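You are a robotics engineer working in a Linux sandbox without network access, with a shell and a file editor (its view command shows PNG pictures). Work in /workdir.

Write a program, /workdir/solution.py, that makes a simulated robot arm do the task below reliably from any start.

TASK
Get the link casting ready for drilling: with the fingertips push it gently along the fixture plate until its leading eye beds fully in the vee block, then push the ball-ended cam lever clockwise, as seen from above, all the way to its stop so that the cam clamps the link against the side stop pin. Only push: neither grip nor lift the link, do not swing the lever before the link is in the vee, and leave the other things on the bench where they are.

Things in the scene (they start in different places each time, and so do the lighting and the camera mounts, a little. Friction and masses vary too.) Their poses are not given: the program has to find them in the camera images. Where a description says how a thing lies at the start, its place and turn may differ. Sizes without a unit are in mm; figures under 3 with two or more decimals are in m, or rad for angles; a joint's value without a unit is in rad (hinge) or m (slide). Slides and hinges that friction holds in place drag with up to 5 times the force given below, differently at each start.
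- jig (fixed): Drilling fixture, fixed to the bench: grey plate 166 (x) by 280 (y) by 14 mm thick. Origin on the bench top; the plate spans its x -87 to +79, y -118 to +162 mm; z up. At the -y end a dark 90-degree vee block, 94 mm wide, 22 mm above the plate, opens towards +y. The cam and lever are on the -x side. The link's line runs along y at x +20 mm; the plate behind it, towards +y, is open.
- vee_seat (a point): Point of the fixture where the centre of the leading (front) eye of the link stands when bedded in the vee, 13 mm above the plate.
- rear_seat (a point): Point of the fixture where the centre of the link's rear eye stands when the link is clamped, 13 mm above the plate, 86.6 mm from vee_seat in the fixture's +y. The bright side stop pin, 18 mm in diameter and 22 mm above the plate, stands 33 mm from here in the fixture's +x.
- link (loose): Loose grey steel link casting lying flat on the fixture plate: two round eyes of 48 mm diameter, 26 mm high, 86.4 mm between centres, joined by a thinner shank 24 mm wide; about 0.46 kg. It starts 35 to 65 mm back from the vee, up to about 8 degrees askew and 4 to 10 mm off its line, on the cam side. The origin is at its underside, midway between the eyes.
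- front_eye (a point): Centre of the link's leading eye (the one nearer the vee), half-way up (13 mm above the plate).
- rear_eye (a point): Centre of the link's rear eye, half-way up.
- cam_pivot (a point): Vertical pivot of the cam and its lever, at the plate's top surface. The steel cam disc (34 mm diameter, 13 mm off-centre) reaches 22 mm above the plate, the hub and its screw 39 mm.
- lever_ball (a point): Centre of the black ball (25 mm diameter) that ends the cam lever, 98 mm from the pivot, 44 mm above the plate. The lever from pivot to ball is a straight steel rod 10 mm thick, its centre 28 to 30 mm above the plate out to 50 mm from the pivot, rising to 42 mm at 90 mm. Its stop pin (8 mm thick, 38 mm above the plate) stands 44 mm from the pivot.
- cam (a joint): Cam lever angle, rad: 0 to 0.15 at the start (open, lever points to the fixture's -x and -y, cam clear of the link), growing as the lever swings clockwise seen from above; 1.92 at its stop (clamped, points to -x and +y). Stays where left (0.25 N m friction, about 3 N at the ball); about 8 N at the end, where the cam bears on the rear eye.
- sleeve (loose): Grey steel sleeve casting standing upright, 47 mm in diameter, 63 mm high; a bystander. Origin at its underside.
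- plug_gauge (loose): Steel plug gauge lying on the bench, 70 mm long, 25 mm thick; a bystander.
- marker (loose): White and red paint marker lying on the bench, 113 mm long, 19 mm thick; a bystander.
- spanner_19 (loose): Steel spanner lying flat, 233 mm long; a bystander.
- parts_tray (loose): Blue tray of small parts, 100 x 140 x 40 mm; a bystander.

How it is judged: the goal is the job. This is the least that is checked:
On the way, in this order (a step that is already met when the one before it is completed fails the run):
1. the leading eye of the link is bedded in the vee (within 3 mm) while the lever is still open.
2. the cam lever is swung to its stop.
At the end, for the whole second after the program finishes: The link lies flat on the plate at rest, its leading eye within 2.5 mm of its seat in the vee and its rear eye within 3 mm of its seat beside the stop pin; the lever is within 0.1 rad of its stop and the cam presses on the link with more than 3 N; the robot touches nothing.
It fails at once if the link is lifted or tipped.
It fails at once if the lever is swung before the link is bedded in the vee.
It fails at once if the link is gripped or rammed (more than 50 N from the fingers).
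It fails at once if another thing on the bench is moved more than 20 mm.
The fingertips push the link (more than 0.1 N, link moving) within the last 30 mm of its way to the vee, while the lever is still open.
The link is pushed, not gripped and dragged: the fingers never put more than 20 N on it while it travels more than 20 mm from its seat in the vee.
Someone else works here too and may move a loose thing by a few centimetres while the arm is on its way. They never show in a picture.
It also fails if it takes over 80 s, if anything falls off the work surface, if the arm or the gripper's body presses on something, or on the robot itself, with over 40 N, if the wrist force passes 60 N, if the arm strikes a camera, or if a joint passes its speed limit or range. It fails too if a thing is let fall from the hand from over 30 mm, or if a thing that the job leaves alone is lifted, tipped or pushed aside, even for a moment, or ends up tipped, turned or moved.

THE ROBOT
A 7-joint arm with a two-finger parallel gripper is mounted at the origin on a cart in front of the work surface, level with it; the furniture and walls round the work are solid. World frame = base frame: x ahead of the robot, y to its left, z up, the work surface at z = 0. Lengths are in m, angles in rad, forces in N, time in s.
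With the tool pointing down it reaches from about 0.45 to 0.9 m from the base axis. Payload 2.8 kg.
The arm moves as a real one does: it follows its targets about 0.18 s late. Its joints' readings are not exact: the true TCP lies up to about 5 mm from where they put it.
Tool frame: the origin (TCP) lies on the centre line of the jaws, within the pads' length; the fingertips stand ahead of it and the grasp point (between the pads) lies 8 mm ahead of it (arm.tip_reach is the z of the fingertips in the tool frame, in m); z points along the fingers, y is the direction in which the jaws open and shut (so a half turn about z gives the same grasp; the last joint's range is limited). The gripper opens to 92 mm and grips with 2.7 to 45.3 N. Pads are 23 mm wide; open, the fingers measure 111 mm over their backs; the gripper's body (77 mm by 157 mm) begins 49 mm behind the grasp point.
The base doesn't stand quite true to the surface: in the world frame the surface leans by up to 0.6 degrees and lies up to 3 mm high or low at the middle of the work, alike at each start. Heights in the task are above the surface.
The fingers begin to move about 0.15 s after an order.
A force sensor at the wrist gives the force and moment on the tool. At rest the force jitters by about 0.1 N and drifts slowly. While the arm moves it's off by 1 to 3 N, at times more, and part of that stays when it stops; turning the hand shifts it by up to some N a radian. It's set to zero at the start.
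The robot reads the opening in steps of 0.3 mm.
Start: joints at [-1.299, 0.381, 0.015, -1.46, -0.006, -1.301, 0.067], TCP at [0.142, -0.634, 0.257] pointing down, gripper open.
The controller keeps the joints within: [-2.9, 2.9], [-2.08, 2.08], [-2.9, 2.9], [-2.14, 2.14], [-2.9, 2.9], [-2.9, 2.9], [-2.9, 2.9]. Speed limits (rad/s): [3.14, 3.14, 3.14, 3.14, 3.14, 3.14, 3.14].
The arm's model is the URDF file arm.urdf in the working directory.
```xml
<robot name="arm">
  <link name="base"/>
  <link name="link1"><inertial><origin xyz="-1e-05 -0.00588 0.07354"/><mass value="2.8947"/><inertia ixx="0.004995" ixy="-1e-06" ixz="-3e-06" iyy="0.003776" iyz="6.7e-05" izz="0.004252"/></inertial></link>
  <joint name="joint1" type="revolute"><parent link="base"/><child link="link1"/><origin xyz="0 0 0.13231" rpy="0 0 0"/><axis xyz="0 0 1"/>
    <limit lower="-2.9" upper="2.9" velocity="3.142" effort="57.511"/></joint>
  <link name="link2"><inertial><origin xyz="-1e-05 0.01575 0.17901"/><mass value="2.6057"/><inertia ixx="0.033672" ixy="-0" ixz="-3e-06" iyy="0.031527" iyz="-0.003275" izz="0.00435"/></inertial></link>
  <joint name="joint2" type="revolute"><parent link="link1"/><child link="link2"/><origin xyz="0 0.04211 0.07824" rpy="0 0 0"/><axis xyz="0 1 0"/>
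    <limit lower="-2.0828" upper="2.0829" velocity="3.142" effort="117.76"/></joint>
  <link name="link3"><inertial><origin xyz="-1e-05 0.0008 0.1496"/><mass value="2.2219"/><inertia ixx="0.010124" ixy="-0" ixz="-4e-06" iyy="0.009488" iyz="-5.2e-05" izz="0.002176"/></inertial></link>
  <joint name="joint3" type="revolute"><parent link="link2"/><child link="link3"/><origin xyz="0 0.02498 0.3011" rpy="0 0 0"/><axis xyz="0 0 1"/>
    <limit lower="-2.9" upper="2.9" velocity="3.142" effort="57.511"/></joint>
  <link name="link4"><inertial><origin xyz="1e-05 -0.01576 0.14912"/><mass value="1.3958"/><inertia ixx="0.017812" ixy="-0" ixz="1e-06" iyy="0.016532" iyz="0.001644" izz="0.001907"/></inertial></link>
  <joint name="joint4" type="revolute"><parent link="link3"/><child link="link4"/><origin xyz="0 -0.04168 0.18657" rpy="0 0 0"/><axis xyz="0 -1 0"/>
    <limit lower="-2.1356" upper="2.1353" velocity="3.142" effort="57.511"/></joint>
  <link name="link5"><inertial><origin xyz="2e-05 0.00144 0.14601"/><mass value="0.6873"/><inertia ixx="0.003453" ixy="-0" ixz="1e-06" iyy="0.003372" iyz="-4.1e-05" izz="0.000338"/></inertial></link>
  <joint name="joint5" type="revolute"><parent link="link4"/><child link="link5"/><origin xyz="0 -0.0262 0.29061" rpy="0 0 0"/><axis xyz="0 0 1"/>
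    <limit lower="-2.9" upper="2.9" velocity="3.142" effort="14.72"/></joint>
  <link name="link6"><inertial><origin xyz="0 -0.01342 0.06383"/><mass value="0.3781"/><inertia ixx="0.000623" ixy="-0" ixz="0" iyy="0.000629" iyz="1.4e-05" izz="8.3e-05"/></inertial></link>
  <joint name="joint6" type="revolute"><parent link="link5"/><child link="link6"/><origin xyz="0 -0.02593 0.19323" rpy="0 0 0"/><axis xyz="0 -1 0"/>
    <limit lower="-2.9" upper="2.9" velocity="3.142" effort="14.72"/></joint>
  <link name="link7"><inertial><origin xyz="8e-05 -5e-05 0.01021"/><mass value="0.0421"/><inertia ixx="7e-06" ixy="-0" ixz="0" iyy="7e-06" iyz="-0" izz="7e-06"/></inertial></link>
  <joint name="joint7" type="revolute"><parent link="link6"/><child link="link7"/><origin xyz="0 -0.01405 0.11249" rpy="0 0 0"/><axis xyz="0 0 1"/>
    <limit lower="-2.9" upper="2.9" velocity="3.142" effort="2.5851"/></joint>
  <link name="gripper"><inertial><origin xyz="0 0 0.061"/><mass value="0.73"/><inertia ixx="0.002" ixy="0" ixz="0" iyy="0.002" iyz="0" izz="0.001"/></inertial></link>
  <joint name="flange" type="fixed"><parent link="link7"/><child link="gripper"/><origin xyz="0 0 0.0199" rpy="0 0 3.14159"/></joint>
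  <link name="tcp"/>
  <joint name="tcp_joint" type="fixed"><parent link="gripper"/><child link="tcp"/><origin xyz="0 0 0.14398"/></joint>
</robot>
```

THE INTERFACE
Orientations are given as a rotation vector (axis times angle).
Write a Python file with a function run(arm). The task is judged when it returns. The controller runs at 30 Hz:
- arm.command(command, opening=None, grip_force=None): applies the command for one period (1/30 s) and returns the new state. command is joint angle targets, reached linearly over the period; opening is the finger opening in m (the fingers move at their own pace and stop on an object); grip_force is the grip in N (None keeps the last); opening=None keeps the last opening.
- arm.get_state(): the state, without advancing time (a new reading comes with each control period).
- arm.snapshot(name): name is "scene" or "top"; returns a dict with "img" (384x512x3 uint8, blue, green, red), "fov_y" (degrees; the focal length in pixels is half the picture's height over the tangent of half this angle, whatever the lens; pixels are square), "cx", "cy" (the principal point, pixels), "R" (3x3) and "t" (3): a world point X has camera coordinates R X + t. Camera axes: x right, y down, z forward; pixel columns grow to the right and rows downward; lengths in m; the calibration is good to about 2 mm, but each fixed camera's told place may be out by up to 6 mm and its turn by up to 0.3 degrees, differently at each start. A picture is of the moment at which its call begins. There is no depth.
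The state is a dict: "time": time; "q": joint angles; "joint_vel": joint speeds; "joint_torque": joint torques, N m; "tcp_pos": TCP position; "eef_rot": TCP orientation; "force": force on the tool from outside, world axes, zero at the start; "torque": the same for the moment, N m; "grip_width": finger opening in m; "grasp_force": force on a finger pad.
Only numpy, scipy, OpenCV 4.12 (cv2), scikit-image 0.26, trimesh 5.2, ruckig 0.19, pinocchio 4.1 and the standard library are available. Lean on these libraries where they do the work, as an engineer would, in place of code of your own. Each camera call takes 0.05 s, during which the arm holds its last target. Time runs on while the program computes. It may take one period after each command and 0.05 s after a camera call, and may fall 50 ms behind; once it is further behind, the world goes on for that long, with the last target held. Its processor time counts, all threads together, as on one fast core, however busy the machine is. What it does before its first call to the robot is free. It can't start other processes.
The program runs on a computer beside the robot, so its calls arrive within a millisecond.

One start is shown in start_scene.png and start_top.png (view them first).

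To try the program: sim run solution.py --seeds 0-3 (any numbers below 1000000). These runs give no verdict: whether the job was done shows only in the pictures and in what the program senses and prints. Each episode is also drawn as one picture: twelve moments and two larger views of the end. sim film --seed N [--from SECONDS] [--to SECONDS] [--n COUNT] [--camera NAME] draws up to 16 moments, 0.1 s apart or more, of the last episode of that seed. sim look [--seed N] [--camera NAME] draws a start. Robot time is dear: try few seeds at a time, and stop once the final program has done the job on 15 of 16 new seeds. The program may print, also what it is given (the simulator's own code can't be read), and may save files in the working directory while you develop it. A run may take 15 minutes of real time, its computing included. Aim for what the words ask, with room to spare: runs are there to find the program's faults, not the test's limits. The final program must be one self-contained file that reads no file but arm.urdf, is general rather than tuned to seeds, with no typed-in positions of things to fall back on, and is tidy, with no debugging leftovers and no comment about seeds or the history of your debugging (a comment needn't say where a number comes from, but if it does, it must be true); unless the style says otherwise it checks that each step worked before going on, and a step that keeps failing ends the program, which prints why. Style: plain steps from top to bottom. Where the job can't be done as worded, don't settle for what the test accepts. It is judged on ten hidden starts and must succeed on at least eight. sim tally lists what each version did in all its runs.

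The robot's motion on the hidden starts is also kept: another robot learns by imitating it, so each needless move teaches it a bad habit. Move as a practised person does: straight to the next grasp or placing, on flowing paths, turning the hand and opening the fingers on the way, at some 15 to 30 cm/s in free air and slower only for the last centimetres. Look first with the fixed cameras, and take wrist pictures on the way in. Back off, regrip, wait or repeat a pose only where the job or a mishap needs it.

View /workdir/start_scene.png

View /workdir/start_top.png

```bash
cd /workdir; ls -la; cat arm.urdf | head -50; sim --help; nproc
```

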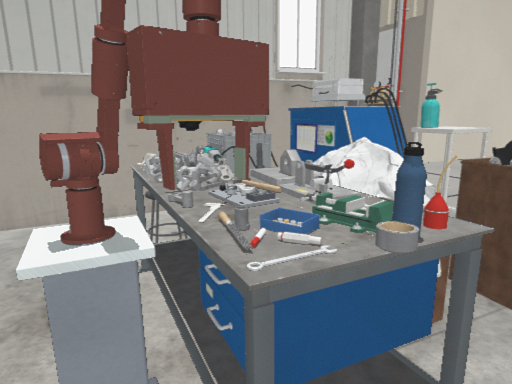

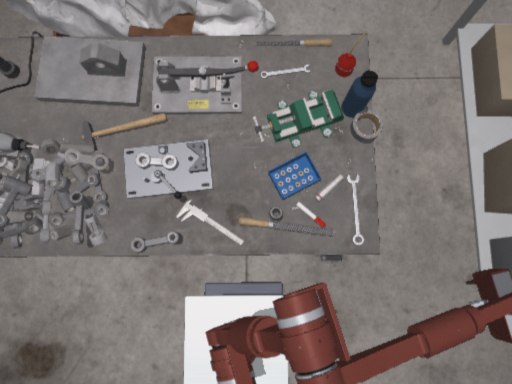

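```text
total 552
drwxr-xr-x  3 agent agent   4096 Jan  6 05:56 .
drwxr-xr-x 23 root  root    4096 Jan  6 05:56 ..
-rw-r--r--  1 agent agent   3458 Jan  1  1970 arm.urdf
drwxr-xr-x  2 agent agent   4096 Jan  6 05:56 pics
-rw-r--r--  1 agent agent 277563 Jan  1  1970 start_scene.png
-rw-r--r--  1 agent agent 268818 Jan  1  1970 start_top.png
<robot name="arm">
  <link name="base"/>
  <link name="link1"><inertial><origin xyz="-1e-05 -0.00588 0.07354"/><mass value="2.8947"/><inertia ixx="0.004995" ixy="-1e-06" ixz="-3e-06" iyy="0.003776" iyz="6.7e-05" izz="0.004252"/></inertial></link>
  <joint name="joint1" type="revolute"><parent link="base"/><child link="link1"/><origin xyz="0 0 0.13231" rpy="0 0 0"/><axis xyz="0 0 1"/>
    <limit lower="-2.9" upper="2.9" velocity="3.142" effort="57.511"/></joint>
  <link name="link2"><inertial><origin xyz="-1e-05 0.01575 0.17901"/><mass value="2.6057"/><inertia ixx="0.033672" ixy="-0" ixz="-3e-06" iyy="0.031527" iyz="-0.003275" izz="0.00435"/></inertial></link>
  <joint name="joint2" type="revolute"><parent link="link1"/><child link="link2"/><origin xyz="0 0.04211 0.07824" rpy="0 0 0"/><axis xyz="0 1 0"/>
    <limit lower="-2.0828" upper="2.0829" velocity="3.142" effort="117.76"/></joint>
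  <link name="link3"><inertial><origin xyz="-1e-05 0.0008 0.1496"/><mass value="2.2219"/><inertia ixx="0.010124" ixy="-0" ixz="-4e-06" iyy="0.009488" iyz="-5.2e-05" izz="0.002176"/></inertial></link>
  <joint name="joint3" type="revolute"><parent link="link2"/><child link="link3"/><origin xyz="0 0.02498 0.3011" rpy="0 0 0"/><axis xyz="0 0 1"/>
    <limit lower="-2.9" upper="2.9" velocity="3.142" effort="57.511"/></joint>
  <link name="link4"><inertial><origin xyz="1e-05 -0.01576 0.14912"/><mass value="1.3958"/><inertia ixx="0.017812" ixy="-0" ixz="1e-06" iyy="0.016532" iyz="0.001644" izz="0.001907"/></inertial></link>
  <joint name="joint4" type="revolute"><parent link="link3"/><child link="link4"/><origin xyz="0 -0.04168 0.18657" rpy="0 0 0"/><axis xyz="0 -1 0"/>
    <limit lower="-2.1356" upper="2.1353" velocity="3.142" effort="57.511"/></joint>
  <link name="link5"><inertial><origin xyz="2e-05 0.00144 0.14601"/><mass value="0.6873"/><inertia ixx="0.003453" ixy="-0" ixz="1e-06" iyy="0.003372" iyz="-4.1e-05" izz="0.000338"/></inertial></link>
  <joint name="joint5" type="revolute"><parent link="link4"/><child link="link5"/><origin xyz="0 -0.0262 0.29061" rpy="0 0 0"/><axis xyz="0 0 1"/>
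    <limit lower="-2.9" upper="2.9" velocity="3.142" effort="14.72"/></joint>
  <link name="link6"><inertial><origin xyz="0 -0.01342 0.06383"/><mass value="0.3781"/><inertia ixx="0.000623" ixy="-0" ixz="0" iyy="0.000629" iyz="1.4e-05" izz="8.3e-05"/></inertial></link>
  <joint name="joint6" type="revolute"><parent link="link5"/><child link="link6"/><origin xyz="0 -0.02593 0.19323" rpy="0 0 0"/><axis xyz="0 -1 0"/>
    <limit lower="-2.9" upper="2.9" velocity="3.142" effort="14.72"/></joint>
  <link name="link7"><inertial><origin xyz="8e-05 -5e-05 0.01021"/><mass value="0.0421"/><inertia ixx="7e-06" ixy="-0" ixz="0" iyy="7e-06" iyz="-0" izz="7e-06"/></inertial></link>
  <joint name="joint7" type="revolute"><parent link="link6"/><child link="link7"/><origin xyz="0 -0.01405 0.11249" rpy="0 0 0"/><axis xyz="0 0 1"/>
    <limit lower="-2.9" upper="2.9" velocity="3.142" effort="2.5851"/></joint>
  <link name="gripper"><inertial><origin xyz="0 0 0.061"/><mass value="0.73"/><inertia ixx="0.002" ixy="0" ixz="0" iyy="0.002" iyz="0" izz="0.001"/></inertial></link>
  <joint name="flange" type="fixed"><parent link="link7"/><child link="gripper"/><origin xyz="0 0 0.0199" rpy="0 0 3.14159"/></joint>
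  <link name="tcp"/>
  <joint name="tcp_joint" type="fixed"><parent link="gripper"/><child link="tcp"/><origin xyz="0 0 0.14398"/></joint>
</robot>usage: sim [-h] {run,look,film,tally} ...

positional arguments:
  {run,look,film,tally}

options:
  -h, --help            show this help message and exit
4
```

```bash
cd /workdir; sim run --help; sim look --help; sim film --help; sim tally --help; ls pics; python3 -c "
import cv2
i=cv2.imread('start_top.png');cv2.imwrite('/tmp/a.png',cv2.resize(i[120:220,105:235],None,fx=8,fy=8,interpolation=cv2.INTER_CUBIC))
i=cv2.imread('start_scene.png');cv2.imwrite('/tmp/b.png',cv2.resize(i[160:230,190:300],None,fx=8,fy=8,interpolation=cv2.INTER_CUBIC))"
```

View /tmp/a.png

View /tmp/b.png

```text
usage: sim run [-h] [--seeds SEEDS] [--film] program

positional arguments:
  program

options:
  -h, --help     show this help message and exit
  --seeds SEEDS
  --film
usage: sim look [-h] [--seed SEED] [--camera CAMERA]

options:
  -h, --help       show this help message and exit
  --seed SEED
  --camera CAMERA
usage: sim film [-h] [--seed SEED] [--from START] [--to STOP] [--n N]
                [--camera CAMERA]

options:
  -h, --help       show this help message and exit
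  --seed SEED
  --from START
  --to STOP
  --n N
  --camera CAMERA
usage: sim tally [-h] [program]

positional arguments:
  program

options:
  -h, --help  show this help message and exit
```

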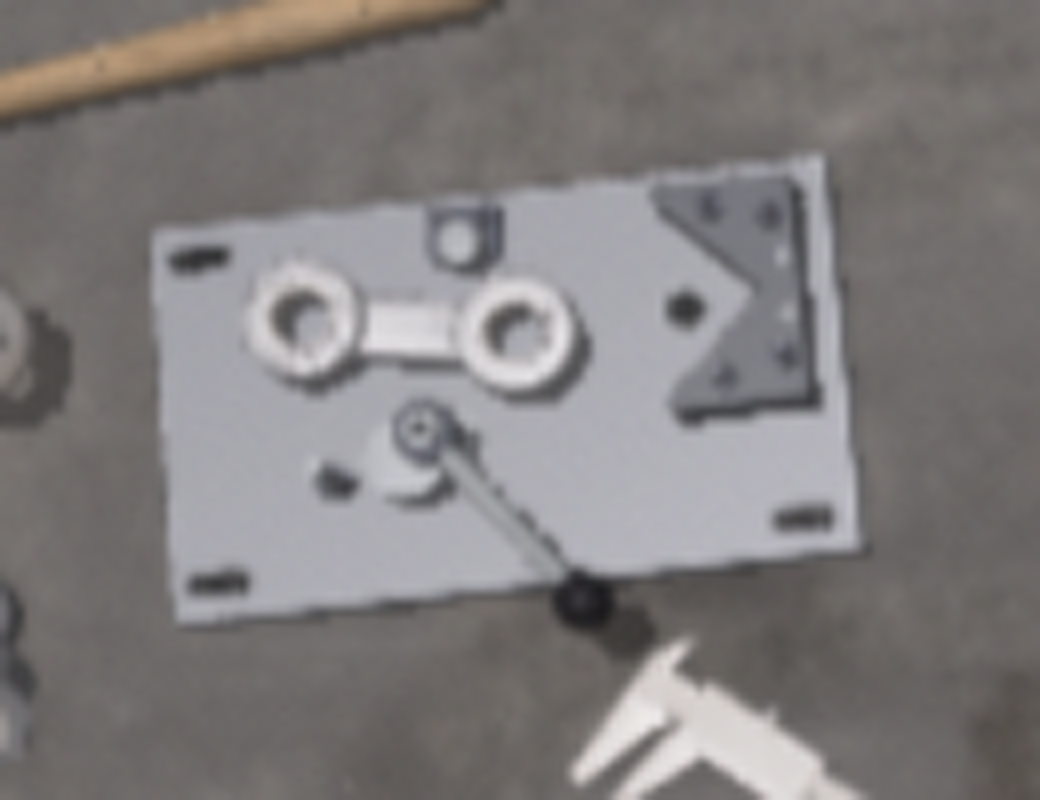

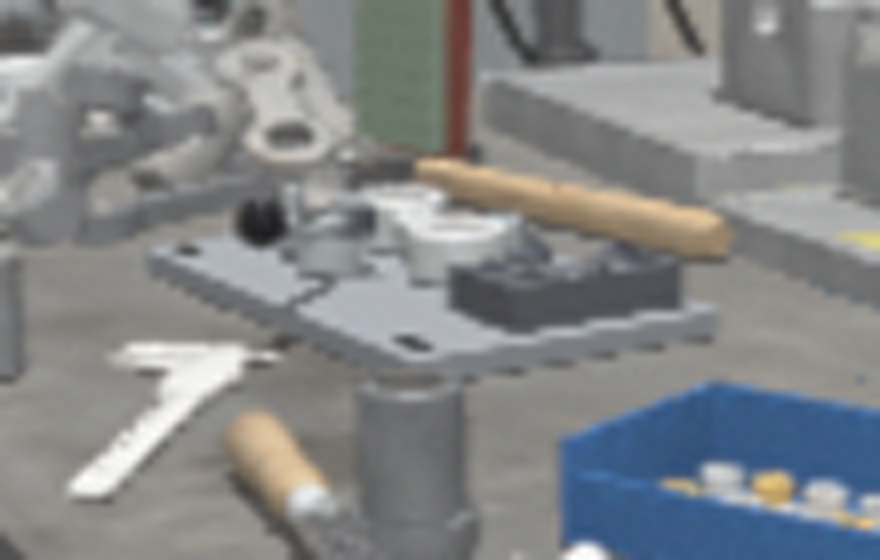

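```bash
cd /workdir; for s in 1 2 3; do sim look --seed $s --camera top; done; ls pics; sim look --seed 1; ls pics
```

```text
picture: /workdir/pics/look_1.png
picture: /workdir/pics/look_2.png
picture: /workdir/pics/look_3.png
look_1.png
look_2.png
look_3.png
picture: /workdir/pics/look_4.png
look_1.png
look_2.png
look_3.png
look_4.png
```

```bash
cd /workdir; python3 -c "
import cv2,numpy as np
a=[cv2.imread(f'pics/look_{i}.png') for i in (1,2,3,4)]
print([x.shape for x in a])
a=[cv2.resize(x,(768,576)) for x in a]
cv2.imwrite('/tmp/a.png',np.vstack([np.hstack(a[:2]),np.hstack(a[2:])]))"
```

View /tmp/a.png

```text
[(384, 512, 3), (384, 512, 3), (384, 512, 3), (384, 512, 3)]
```

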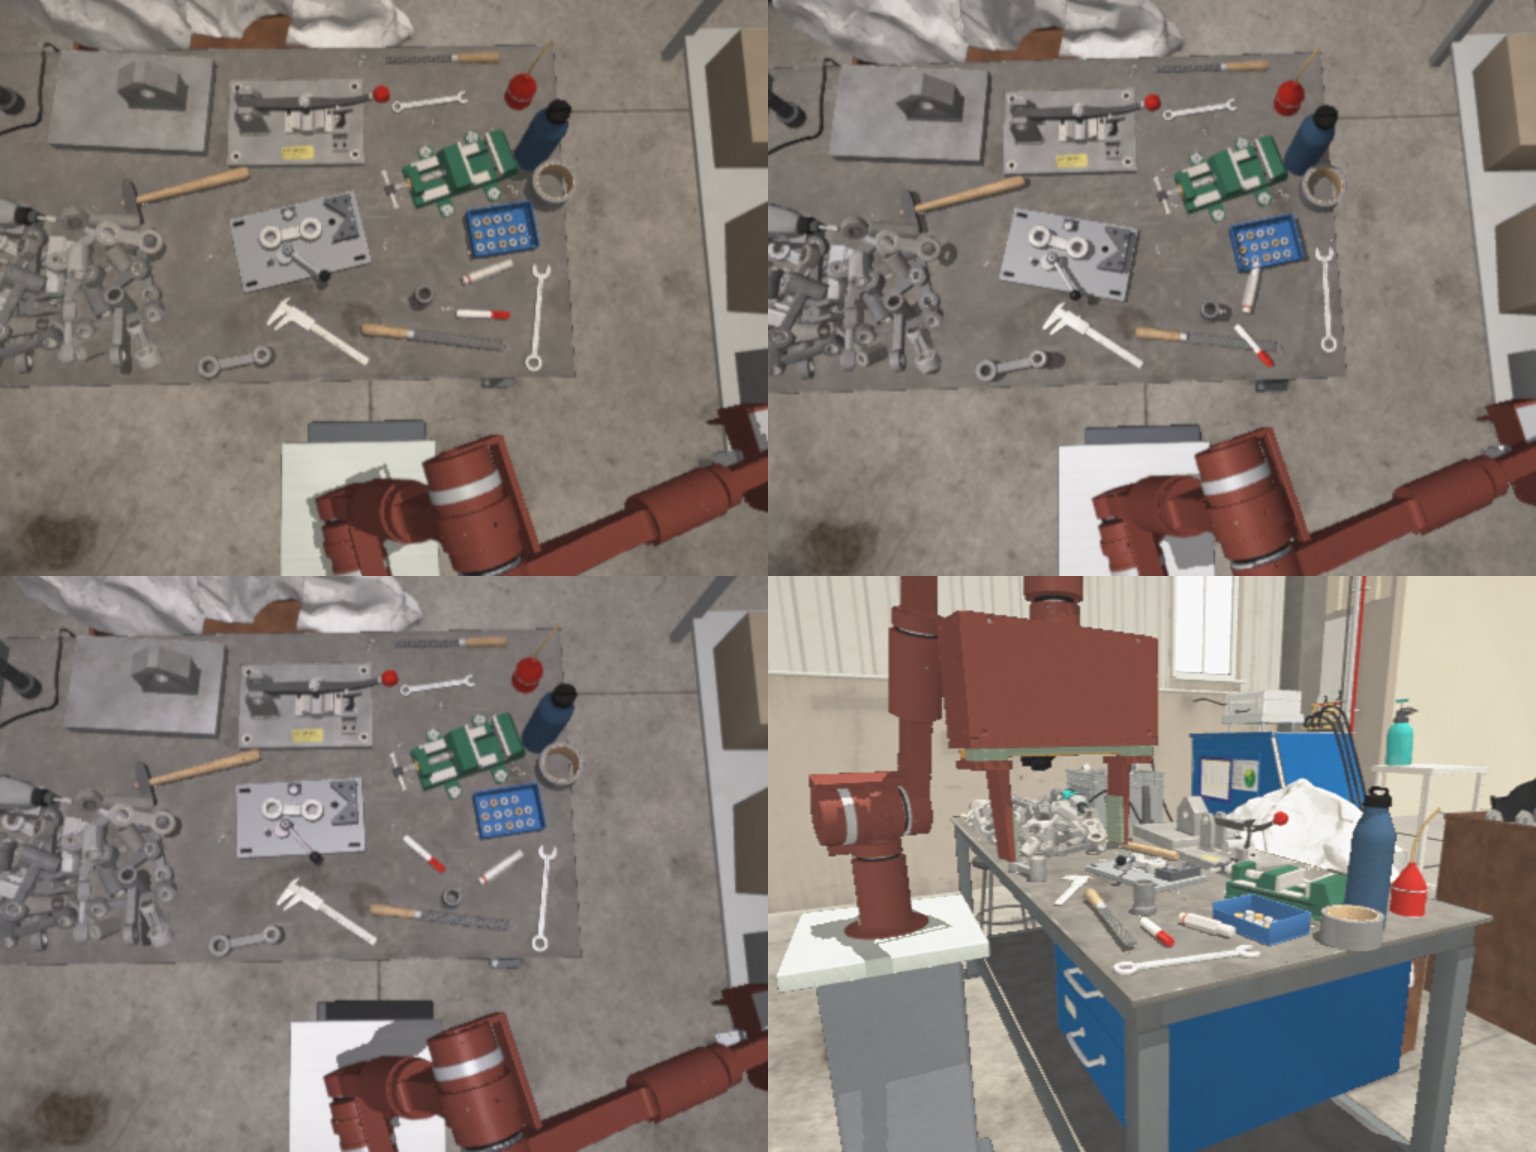

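```bash
cd /workdir; mkdir -p dev data; cat > dev/grab.py <<'E'
import pickle, numpy as np, time, os
def run(arm):
    s=arm.get_state()
    d={n:arm.snapshot(n) for n in ("top","scene")}
    d['top2']=arm.snapshot('top')
    d['state']=s
    np.set_printoptions(precision=4,suppress=True)
    print(s, arm.tip_reach, [a for a in dir(arm) if not a.startswith('_')])
    for n in ("top","scene"):
        c=d[n]; print(n,{k:v for k,v in c.items() if k!='img'}, -np.array(c['R']).T@c['t'])
    pickle.dump(d,open('data/g_%d.pkl'%time.time_ns(),'wb'))
E
sim run dev/grab.py --seeds 0-5; ls data pics
```

```text
seed 0: ran (1.45 s)
  peaks (forces smoothed over 0.04 s; joint_speed as a share of its limit): {'wrist_N': 0.01, 'joint_speed': 0.0}
  printed:
    {'time': 0.0, 'q': array([-1.3004,  0.3809,  0.0177, -1.4626, -0.0058, -1.2989,  0.0679]), 'joint_vel': array([-0.0014, -0.0007, -0.001 ,  0.0002,  0.    ,  0.002 ,  0.0004]), 'joint_torque': array([  0.0533, -24.6525,  -0.8291,   9.8254,  -0.827 ,   0.0069,
             0.0472]), 'tcp_pos': array([ 0.1424, -0.6338,  0.2561]), 'eef_rot': array([-2.4514,  1.9629,  0.    ]), 'force': array([0., 0., 0.]), 'torque': array([-0.0021, -0.0014, -0.0032]), 'grasp_force': 0.0, 'grip_width': 0.09160599999999999} 0.019 ['IKError', 'command', 'get_state', 'snapshot', 'tip_reach']
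    top {'fov_y': 47.481567243791474, 'cx': 258.62696114644086, 'cy': 190.11561106552386, 'R': array([[ 0.0026, -1.    , -0.0034],
           [-0.9831, -0.0019, -0.1831],
           [ 0.1831,  0.0038, -0.9831]]), 't': array([-0.0452,  0.4989,  1.3272])} [ 0.2476 -0.0493  1.396 ]
    scene {'fov_y': 56.61374485775504, 'cx': 252.71611484200582, 'cy': 195.4746408436461, 'R': array([[ 0.8971, -0.44  , -0.04  ],
           [-0.1334, -0.1836, -0.9739],
           [ 0.4212,  0.879 , -0.2234]]), 't': array([-0.4524,  0.1163,  0.9992])} [ 0.0005 -1.056   0.3185]
seed 1: ran (1.45 s)
  peaks (forces smoothed over 0.04 s; joint_speed as a share of its limit): {'wrist_N': 0.01, 'joint_speed': 0.0}
  printed:
    {'time': 0.0, 'q': array([-1.3004,  0.3809,  0.0176, -1.4626, -0.0058, -1.2989,  0.0678]), 'joint_vel': array([-0.0012, -0.0002,  0.0015,  0.0013,  0.0002,  0.001 ,  0.0008]), 'joint_torque': array([  0.059 , -24.6104,  -0.8089,   9.8755,  -0.7895,   0.023 ,
             0.0465]), 'tcp_pos': array([ 0.1424, -0.6338,  0.2561]), 'eef_rot': array([-2.4514,  1.9629,  0.    ]), 'force': array([0., 0., 0.]), 'torque': array([ 0.0031, -0.0072,  0.0021]), 'grasp_force': 0.0, 'grip_width': 0.09160599999999999} 0.019 ['IKError', 'command', 'get_state', 'snapshot', 'tip_reach']
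    top {'fov_y': 47.481567243791474, 'cx': 258.62696114644086, 'cy': 190.11561106552386, 'R': array([[-0.0191, -0.9998, -0.0024],
           [-0.987 ,  0.0192, -0.1596],
           [ 0.1596, -0.0007, -0.9872]]), 't': array([-0.0519,  0.4673,  1.3341])} [ 0.2473 -0.06    1.3914]
    scene {'fov_y': 56.61374485775504, 'cx': 252.71611484200582, 'cy': 195.4746408436461, 'R': array([[ 0.8952, -0.4456, -0.0113],
           [-0.1123, -0.2008, -0.9732],
           [ 0.4314,  0.8724, -0.2298]]), 't': array([-0.4737,  0.106 ,  0.9719])} [ 0.0167 -1.0377  0.3211]
seed 2: ran (1.45 s)
  peaks (forces smoothed over 0.04 s; joint_speed as a share of its limit): {'wrist_N': 0.01, 'joint_speed': 0.0}
  printed:
    {'time': 0.0, 'q': array([-1.3004,  0.3809,  0.0177, -1.4626, -0.0058, -1.2988,  0.0679]), 'joint_vel': array([ 0.0008,  0.0003,  0.0009, -0.0008,  0.    ,  0.0003,  0.0003]), 'joint_torque': array([  0.0526, -24.649 ,  -0.8718,   9.8249,  -0.8154,   0.0097,
             0.0016]), 'tcp_pos': array([ 0.1425, -0.6338,  0.2561]), 'eef_rot': array([-2.4515,  1.9628,  0.    ]), 'force': array([0., 0., 0.]), 'torque': array([ 0.0008,  0.0041, -0.0022]), 'grasp_force': 0.0, 'grip_width': 0.09160599999999999} 0.019 ['IKError', 'command', 'get_state', 'snapshot', 'tip_reach']
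    top {'fov_y': 47.481567243791474, 'cx': 258.62696114644086, 'cy': 190.11561106552386, 'R': array([[-0.0291, -0.9995, -0.0137],
           [-0.9835,  0.031 , -0.1782],
           [ 0.1785,  0.0083, -0.9839]]), 't': array([-0.0413,  0.4852,  1.3563])} [ 0.2338 -0.0677  1.4204]
    scene {'fov_y': 56.61374485775504, 'cx': 252.71611484200582, 'cy': 195.4746408436461, 'R': array([[ 0.8981, -0.4398, -0.0037],
           [-0.1065, -0.2094, -0.972 ],
           [ 0.4267,  0.8734, -0.2349]]), 't': array([-0.4597,  0.0963,  1.0012])} [-0.0041 -1.0564  0.3271]
seed 3: ran (1.45 s)
  peaks (forces smoothed over 0.04 s; joint_speed as a share of its limit): {'wrist_N': 0.01, 'joint_speed': 0.0}
  printed:
    {'time': 0.0, 'q': array([-1.3004,  0.3809,  0.0176, -1.4626, -0.0058, -1.2989,  0.0679]), 'joint_vel': array([ 0.0001,  0.0005, -0.0002, -0.0005, -0.0006, -0.0008,  0.0002]), 'joint_torque': array([  0.0953, -24.631 ,  -0.8498,   9.7865,  -0.8165,   0.0342,
             0.0553]), 'tcp_pos': array([ 0.1424, -0.6338,  0.2561]), 'eef_rot': array([-2.4514,  1.9629,  0.    ]), 'force': array([0., 0., 0.]), 'torque': array([-0.0021, -0.0029, -0.0044]), 'grasp_force': 0.0, 'grip_width': 0.09160599999999999} 0.019 ['IKError', 'command', 'get_state', 'snapshot', 'tip_reach']
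    top {'fov_y': 47.481567243791474, 'cx': 258.62696114644086, 'cy': 190.11561106552386, 'R': array([[-0.0124, -0.9999, -0.0104],
           [-0.986 ,  0.0139, -0.1662],
           [ 0.1664,  0.0082, -0.986 ]]), 't': array([-0.0502,  0.4817,  1.3545])} [ 0.249  -0.068   1.4152]
    scene {'fov_y': 56.61374485775504, 'cx': 252.71611484200582, 'cy': 195.4746408436461, 'R': array([[ 0.9062, -0.4226,  0.0169],
           [-0.0818, -0.2144, -0.9733],
           [ 0.415 ,  0.8806, -0.2288]]), 't': array([-0.4521,  0.099 ,  0.9935])} [ 0.0055 -1.0447  0.3314]
seed 4: ran (1.45 s)
  peaks (forces smoothed over 0.04 s; joint_speed as a share of its limit): {'wrist_N': 0.01, 'joint_speed': 0.0}
  printed:
    {'time': 0.0, 'q': array([-1.3004,  0.3809,  0.0176, -1.4625, -0.0058, -1.2989,  0.0678]), 'joint_vel': array([-0.0004, -0.0008, -0.0005,  0.0005, -0.0001, -0.0003,  0.0002]), 'joint_torque': array([  0.0677, -24.6831,  -0.8652,   9.8326,  -0.8357,   0.0651,
            -0.0086]), 'tcp_pos': array([ 0.1424, -0.6338,  0.2561]), 'eef_rot': array([-2.4515,  1.9628,  0.    ]), 'force': array([0., 0., 0.]), 'torque': array([ 0.0082, -0.0059,  0.0088]), 'grasp_force': 0.0, 'grip_width': 0.09160599999999999} 0.019 ['IKError', 'command', 'get_state', 'snapshot', 'tip_reach']
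    top {'fov_y': 47.481567243791474, 'cx': 258.62696114644086, 'cy': 190.11561106552386, 'R': array([[-0.0325, -0.9995, -0.0028],
           [-0.9823,  0.0324, -0.1847],
           [ 0.1846, -0.0033, -0.9828]]), 't': array([-0.0498,  0.5034,  1.3179])} [ 0.2495 -0.0617  1.388 ]
    scene {'fov_y': 56.61374485775504, 'cx': 252.71611484200582, 'cy': 195.4746408436461, 'R': array([[ 0.8967, -0.4426, -0.0051],
           [-0.1181, -0.2279, -0.9665],
           [ 0.4266,  0.8672, -0.2566]]), 't': array([-0.4667,  0.0971,  0.9796])} [ 0.012  -1.034   0.3428]
seed 5: ran (1.45 s)
  peaks (forces smoothed over 0.04 s; joint_speed as a share of its limit): {'wrist_N': 0.01, 'joint_speed': 0.0}
  printed:
    {'time': 0.0, 'q': array([-1.3004,  0.3809,  0.0176, -1.4626, -0.0058, -1.2989,  0.0678]), 'joint_vel': array([-0.0007, -0.0014,  0.0005,  0.0002, -0.    , -0.0017, -0.0006]), 'joint_torque': array([  0.0852, -24.6933,  -0.8266,   9.7671,  -0.8433,  -0.0007,
             0.0643]), 'tcp_pos': array([ 0.1424, -0.6338,  0.2561]), 'eef_rot': array([-2.4514,  1.9628,  0.    ]), 'force': array([0., 0., 0.]), 'torque': array([-0.0007,  0.0019,  0.003 ]), 'grasp_force': 0.0, 'grip_width': 0.09160599999999999} 0.019 ['IKError', 'command', 'get_state', 'snapshot', 'tip_reach']
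    top {'fov_y': 47.481567243791474, 'cx': 258.62696114644086, 'cy': 190.11561106552386, 'R': array([[-0.0196, -0.9998, -0.0053],
           [-0.9816,  0.0202, -0.1898],
           [ 0.1899,  0.0014, -0.9818]]), 't': array([-0.0499,  0.4905,  1.3499])} [ 0.2241 -0.0617  1.4182]
    scene {'fov_y': 56.61374485775504, 'cx': 252.71611484200582, 'cy': 195.4746408436461, 'R': array([[ 0.8899, -0.4555, -0.023 ],
           [-0.1161, -0.1773, -0.9773],
           [ 0.4411,  0.8724, -0.2107]]), 't': array([-0.4676,  0.1311,  0.9613])} [ 0.0074 -1.0284  0.3198]
6 run
data:
g_1799215134610629403.pkl
g_1799215135201443913.pkl
g_1799215136016515783.pkl
g_1799215137901346644.pkl
g_1799215144854820445.pkl
g_1799215145168994021.pkl

pics:
look_1.png
look_2.png
look_3.png
look_4.png
```

```bash
cd /workdir; python3 -c "
import cv2,glob,pickle,numpy as np
D=[pickle.load(open(f,'rb')) for f in sorted(glob.glob('data/g_*'))]
i=D[0]['scene']['img'];cv2.imwrite('/tmp/b.png',cv2.resize(i[0:210,110:300],None,fx=5,fy=5,interpolation=cv2.INTER_CUBIC))
out=[]
for d in D:
    c=d['top'];f=192/np.tan(np.radians(c['fov_y']/2))
    K=np.array([[f,0,c['cx']],[0,f,c['cy']],[0,0,1]]);R=np.array(c['R']);t=np.array(c['t'])
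    H=K@np.c_[R[:,0],R[:,1],R[:,2]*.014+t]
    A=np.array([[0,-.0008,.82],[-.0008,0,.43],[0,0,1]])
    out.append(cv2.warpPerspective(c['img'],H@A,(600,450),flags=cv2.INTER_CUBIC|cv2.WARP_INVERSE_MAP))
    print(np.std(c['img'].astype(float)-d['top2']['img']))
cv2.imwrite('/tmp/a.png',np.vstack([np.hstack(out[:3]),np.hstack(out[3:])]))
"
```

View /tmp/a.png

View /tmp/b.png

```text
1.1642286518018552
1.1886997533026225
1.155736453392799
1.1447391581549837
1.1594056091564893
1.1967535785674406
```

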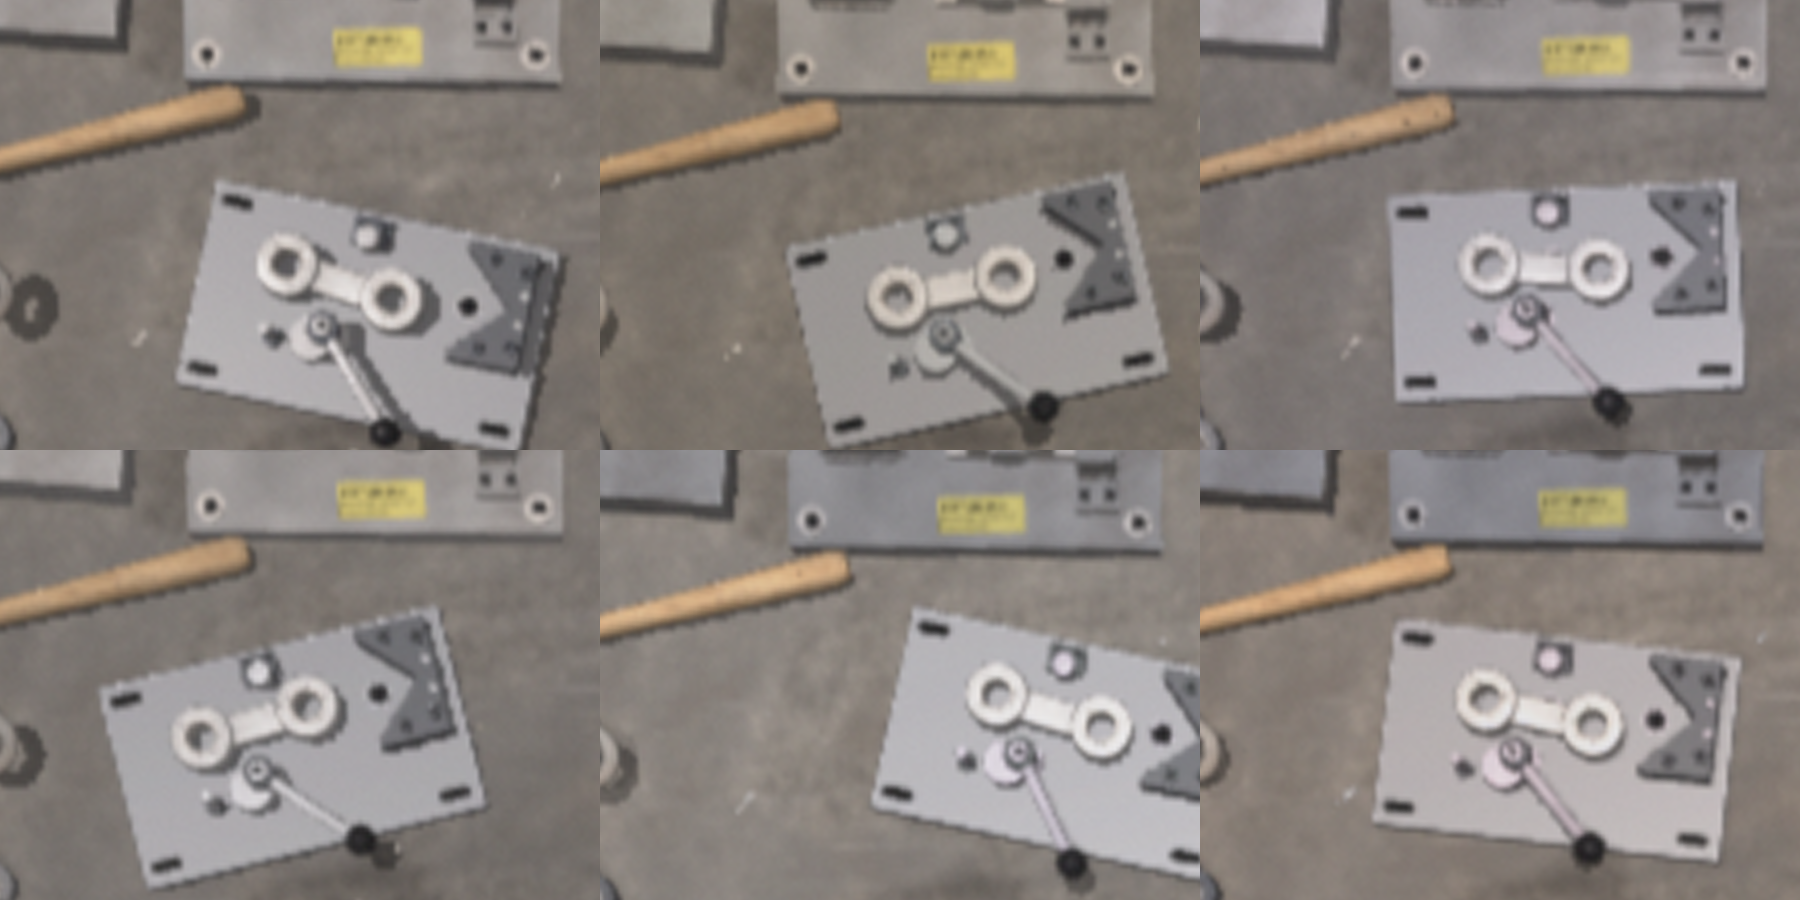

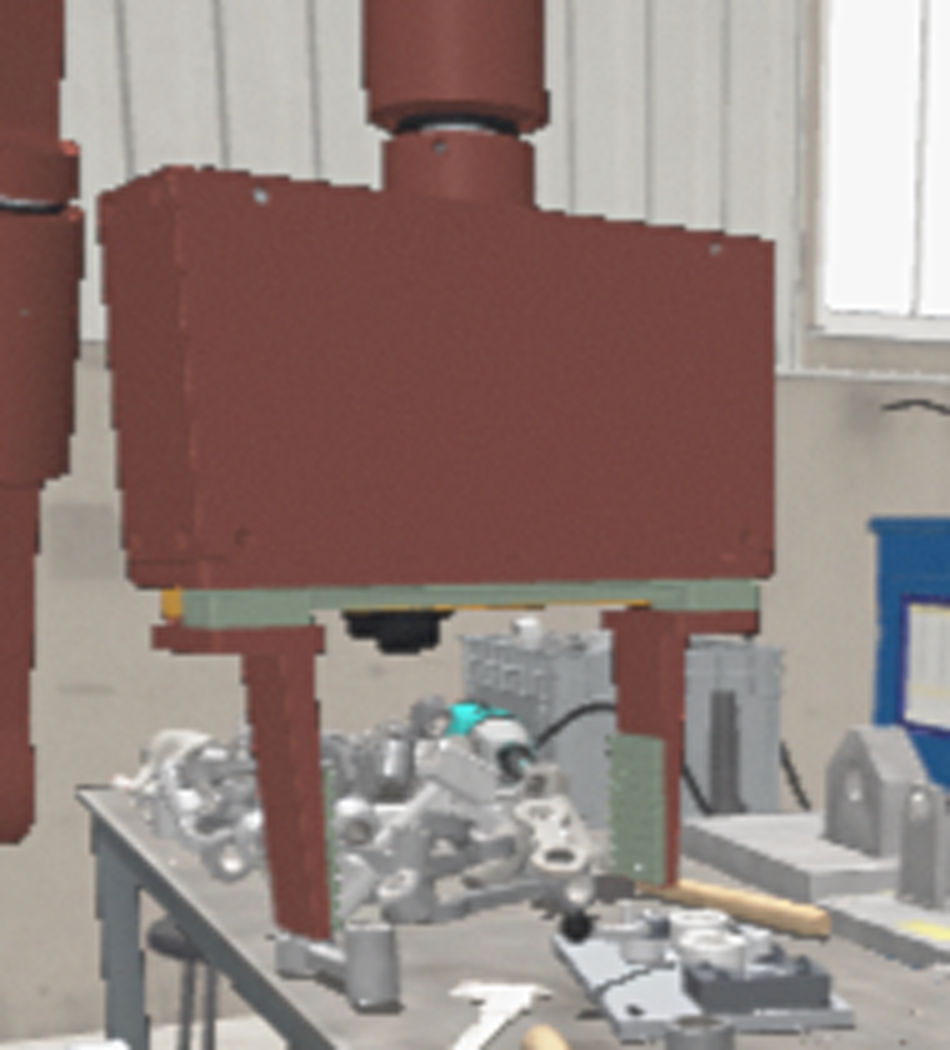

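```bash
cd /workdir; cat > dev/v0.py <<'E'
import cv2,glob,pickle,numpy as np
from scipy.optimize import minimize
from scipy.ndimage import map_coordinates
D=[pickle.load(open(f,'rb')) for f in sorted(glob.glob('data/g_*'))]
def P(c):
    f=192/np.tan(np.radians(c['fov_y']/2))
    return np.array([[f,0,c['cx']],[0,f,c['cy']],[0,0,1]])@np.c_[c['R'],c['t']]
def proj(c,X):
    u=X@P(c)[:,:3].T+P(c)[:,3]; return u[...,:2]/u[...,2:]
def rect(c,pose,z,res,x1,y1,size):
    x,y,a=pose; T=np.array([[np.cos(a),-np.sin(a),x],[np.sin(a),np.cos(a),y],[0,0,z],[0,0,1]])
    A=np.array([[0,-res,x1],[-res,0,y1],[0,0,1]])
    return cv2.warpPerspective(c['img'],P(c)@T@A,size,flags=cv2.INTER_CUBIC|cv2.WARP_INVERSE_MAP)
def templ(a,res=.004,n=90):
    im=np.zeros((n*4,n*4),np.float32)
    def poly(p,v):
        p=np.array(p)/1000; w=p@np.array([[np.cos(a),np.sin(a)],[-np.sin(a),np.cos(a)]])
        cv2.fillPoly(im,[np.round(n*2-.5-w[:,::-1]/res*4).astype(np.int32)],v)
    r=lambda x0,x1,y0,y1:[(x0,y0),(x1,y0),(x1,y1),(x0,y1)]
    poly(r(-87,79,-118,162),1)
    for x,y in((65,143),(-71,143),(-71,-95)):poly(r(x-4,x+4,y-12,y+12),-1)
    poly(r(13,27,-62,-48),-1)
    poly([(-27,-108),(67,-108),(67,-48),(61,-48),(20,-89),(-21,-48),(-27,-48)],-.3)
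    return cv2.resize(im,(n,n),interpolation=cv2.INTER_AREA)
hp=lambda g:g-cv2.GaussianBlur(g,(0,0),4)
if __name__=='__main__':
  acc={z:[] for z in(.014,.036,.052)}
  poses=[]
  for d in D:
    c=d['top'];g=hp(rect(c,(0,0,0),.014,.004,1.1,.7,(330,220)).mean(2).astype(np.float32))
    b=[]
    for a in np.radians(np.arange(-180,180,4)):
        m=cv2.matchTemplate(g,hp(templ(a)),cv2.TM_CCOEFF_NORMED);_,v,_,l=cv2.minMaxLoc(m)
        b.append((v,1.1-(l[1]+44.5)*.004,.7-(l[0]+44.5)*.004,a))
    b.sort(reverse=True);print(np.round(b[0],3),[round(x[0],2) for x in b[:8]])
    G=c['img'].mean(2)
    def edges(e,sx=0,sy=0):
        xs=np.linspace(-.08,.07,40);ys=np.linspace(-.11,.155,70)
        return np.r_[np.c_[xs,0*xs-.118-e-sy],np.c_[xs,0*xs+.162+e+sy],np.c_[0*ys-.087-e-sx,ys],np.c_[0*ys+.079+e+sx,ys]]
    def f(p):
        a=p[2]/150;R=np.array([[np.cos(a),np.sin(a)],[-np.sin(a),np.cos(a)]])
        s=lambda e:map_coordinates(G,proj(c,np.c_[edges(e,p[3]/1000,p[4]/1000)@R+p[:2]/1000,np.full(220,.014)]).T[::-1],order=1).mean()
        return s(.002)-s(-.002)
    p0=np.r_[np.array(b[0][1:])*[1000,1000,150],0,0]
    r=minimize(f,p0,method='Nelder-Mead',options=dict(initial_simplex=np.r_[[p0],p0+2*np.eye(5)]))
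    p=r.x[:3]/[1000,1000,150];print(p,r.x[3:],r.fun);poses.append(p)
    for z in acc:acc[z].append(rect(c,p,z,.0003,.12,.18,(1050,850)))
  pickle.dump(poses,open('data/poses.pkl','wb'))
  for z in acc:
    im=np.mean(acc[z],0).astype(np.uint8)
    for v in range(-140,200,20):
        k=int(round((180-v)/.3));cv2.line(im,(k,0),(k,849),(0,255,0) if v==0 else(200,160,0),1);cv2.putText(im,str(v),(k,12),0,.4,(0,255,255))
        k=int(round((120-v)/.3));cv2.line(im,(0,k),(1049,k),(0,255,0) if v==0 else(200,160,0),1);cv2.putText(im,str(v),(0,k),0,.4,(0,255,255))
    acc[z]=im
  cv2.imwrite('/tmp/a.png',np.hstack([acc[.014],acc[.036]]));cv2.imwrite('/tmp/b.png',acc[.052])
E
python3 dev/v0.py
```

View /tmp/a.png

View /tmp/b.png

```text
[ 0.433  0.566  0.114 -0.209] [0.43, 0.26, 0.24, 0.24, 0.21, 0.2, 0.18, 0.17]
[ 0.56661805  0.11372115 -0.20525877] [-0.34579296  0.13790742] -33.0858044070372
[0.466 0.582 0.11  0.209] [0.47, 0.29, 0.28, 0.25, 0.23, 0.23, 0.2, 0.2]
[0.58143055 0.10822736 0.22361332] [-0.50988915 -0.94438687] -28.220495923135303
[0.48  0.594 0.118 0.07 ] [0.48, 0.37, 0.3, 0.28, 0.28, 0.25, 0.22, 0.19]
[0.59232189 0.1155987  0.04244573] [-0.44778956 -0.99979443] -37.41625468781521
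[0.391 0.594 0.178 0.279] [0.39, 0.37, 0.27, 0.25, 0.24, 0.21, 0.21, 0.2]
[0.59217562 0.17644812 0.24437672] [-0.27363135 -0.59418387] -34.92385959058353
[ 0.53   0.586  0.038 -0.209] [0.53, 0.33, 0.3, 0.29, 0.25, 0.22, 0.2, 0.19]
[ 0.58513328  0.03888735 -0.21449934] [-1.12471397 -1.61102871] -39.47162775936431
[ 0.421  0.59   0.122 -0.14 ] [0.42, 0.37, 0.3, 0.25, 0.21, 0.21, 0.19, 0.19]
[ 0.59012229  0.12266188 -0.11157167] [-0.94228631 -1.30545518] -35.34541122467509
```

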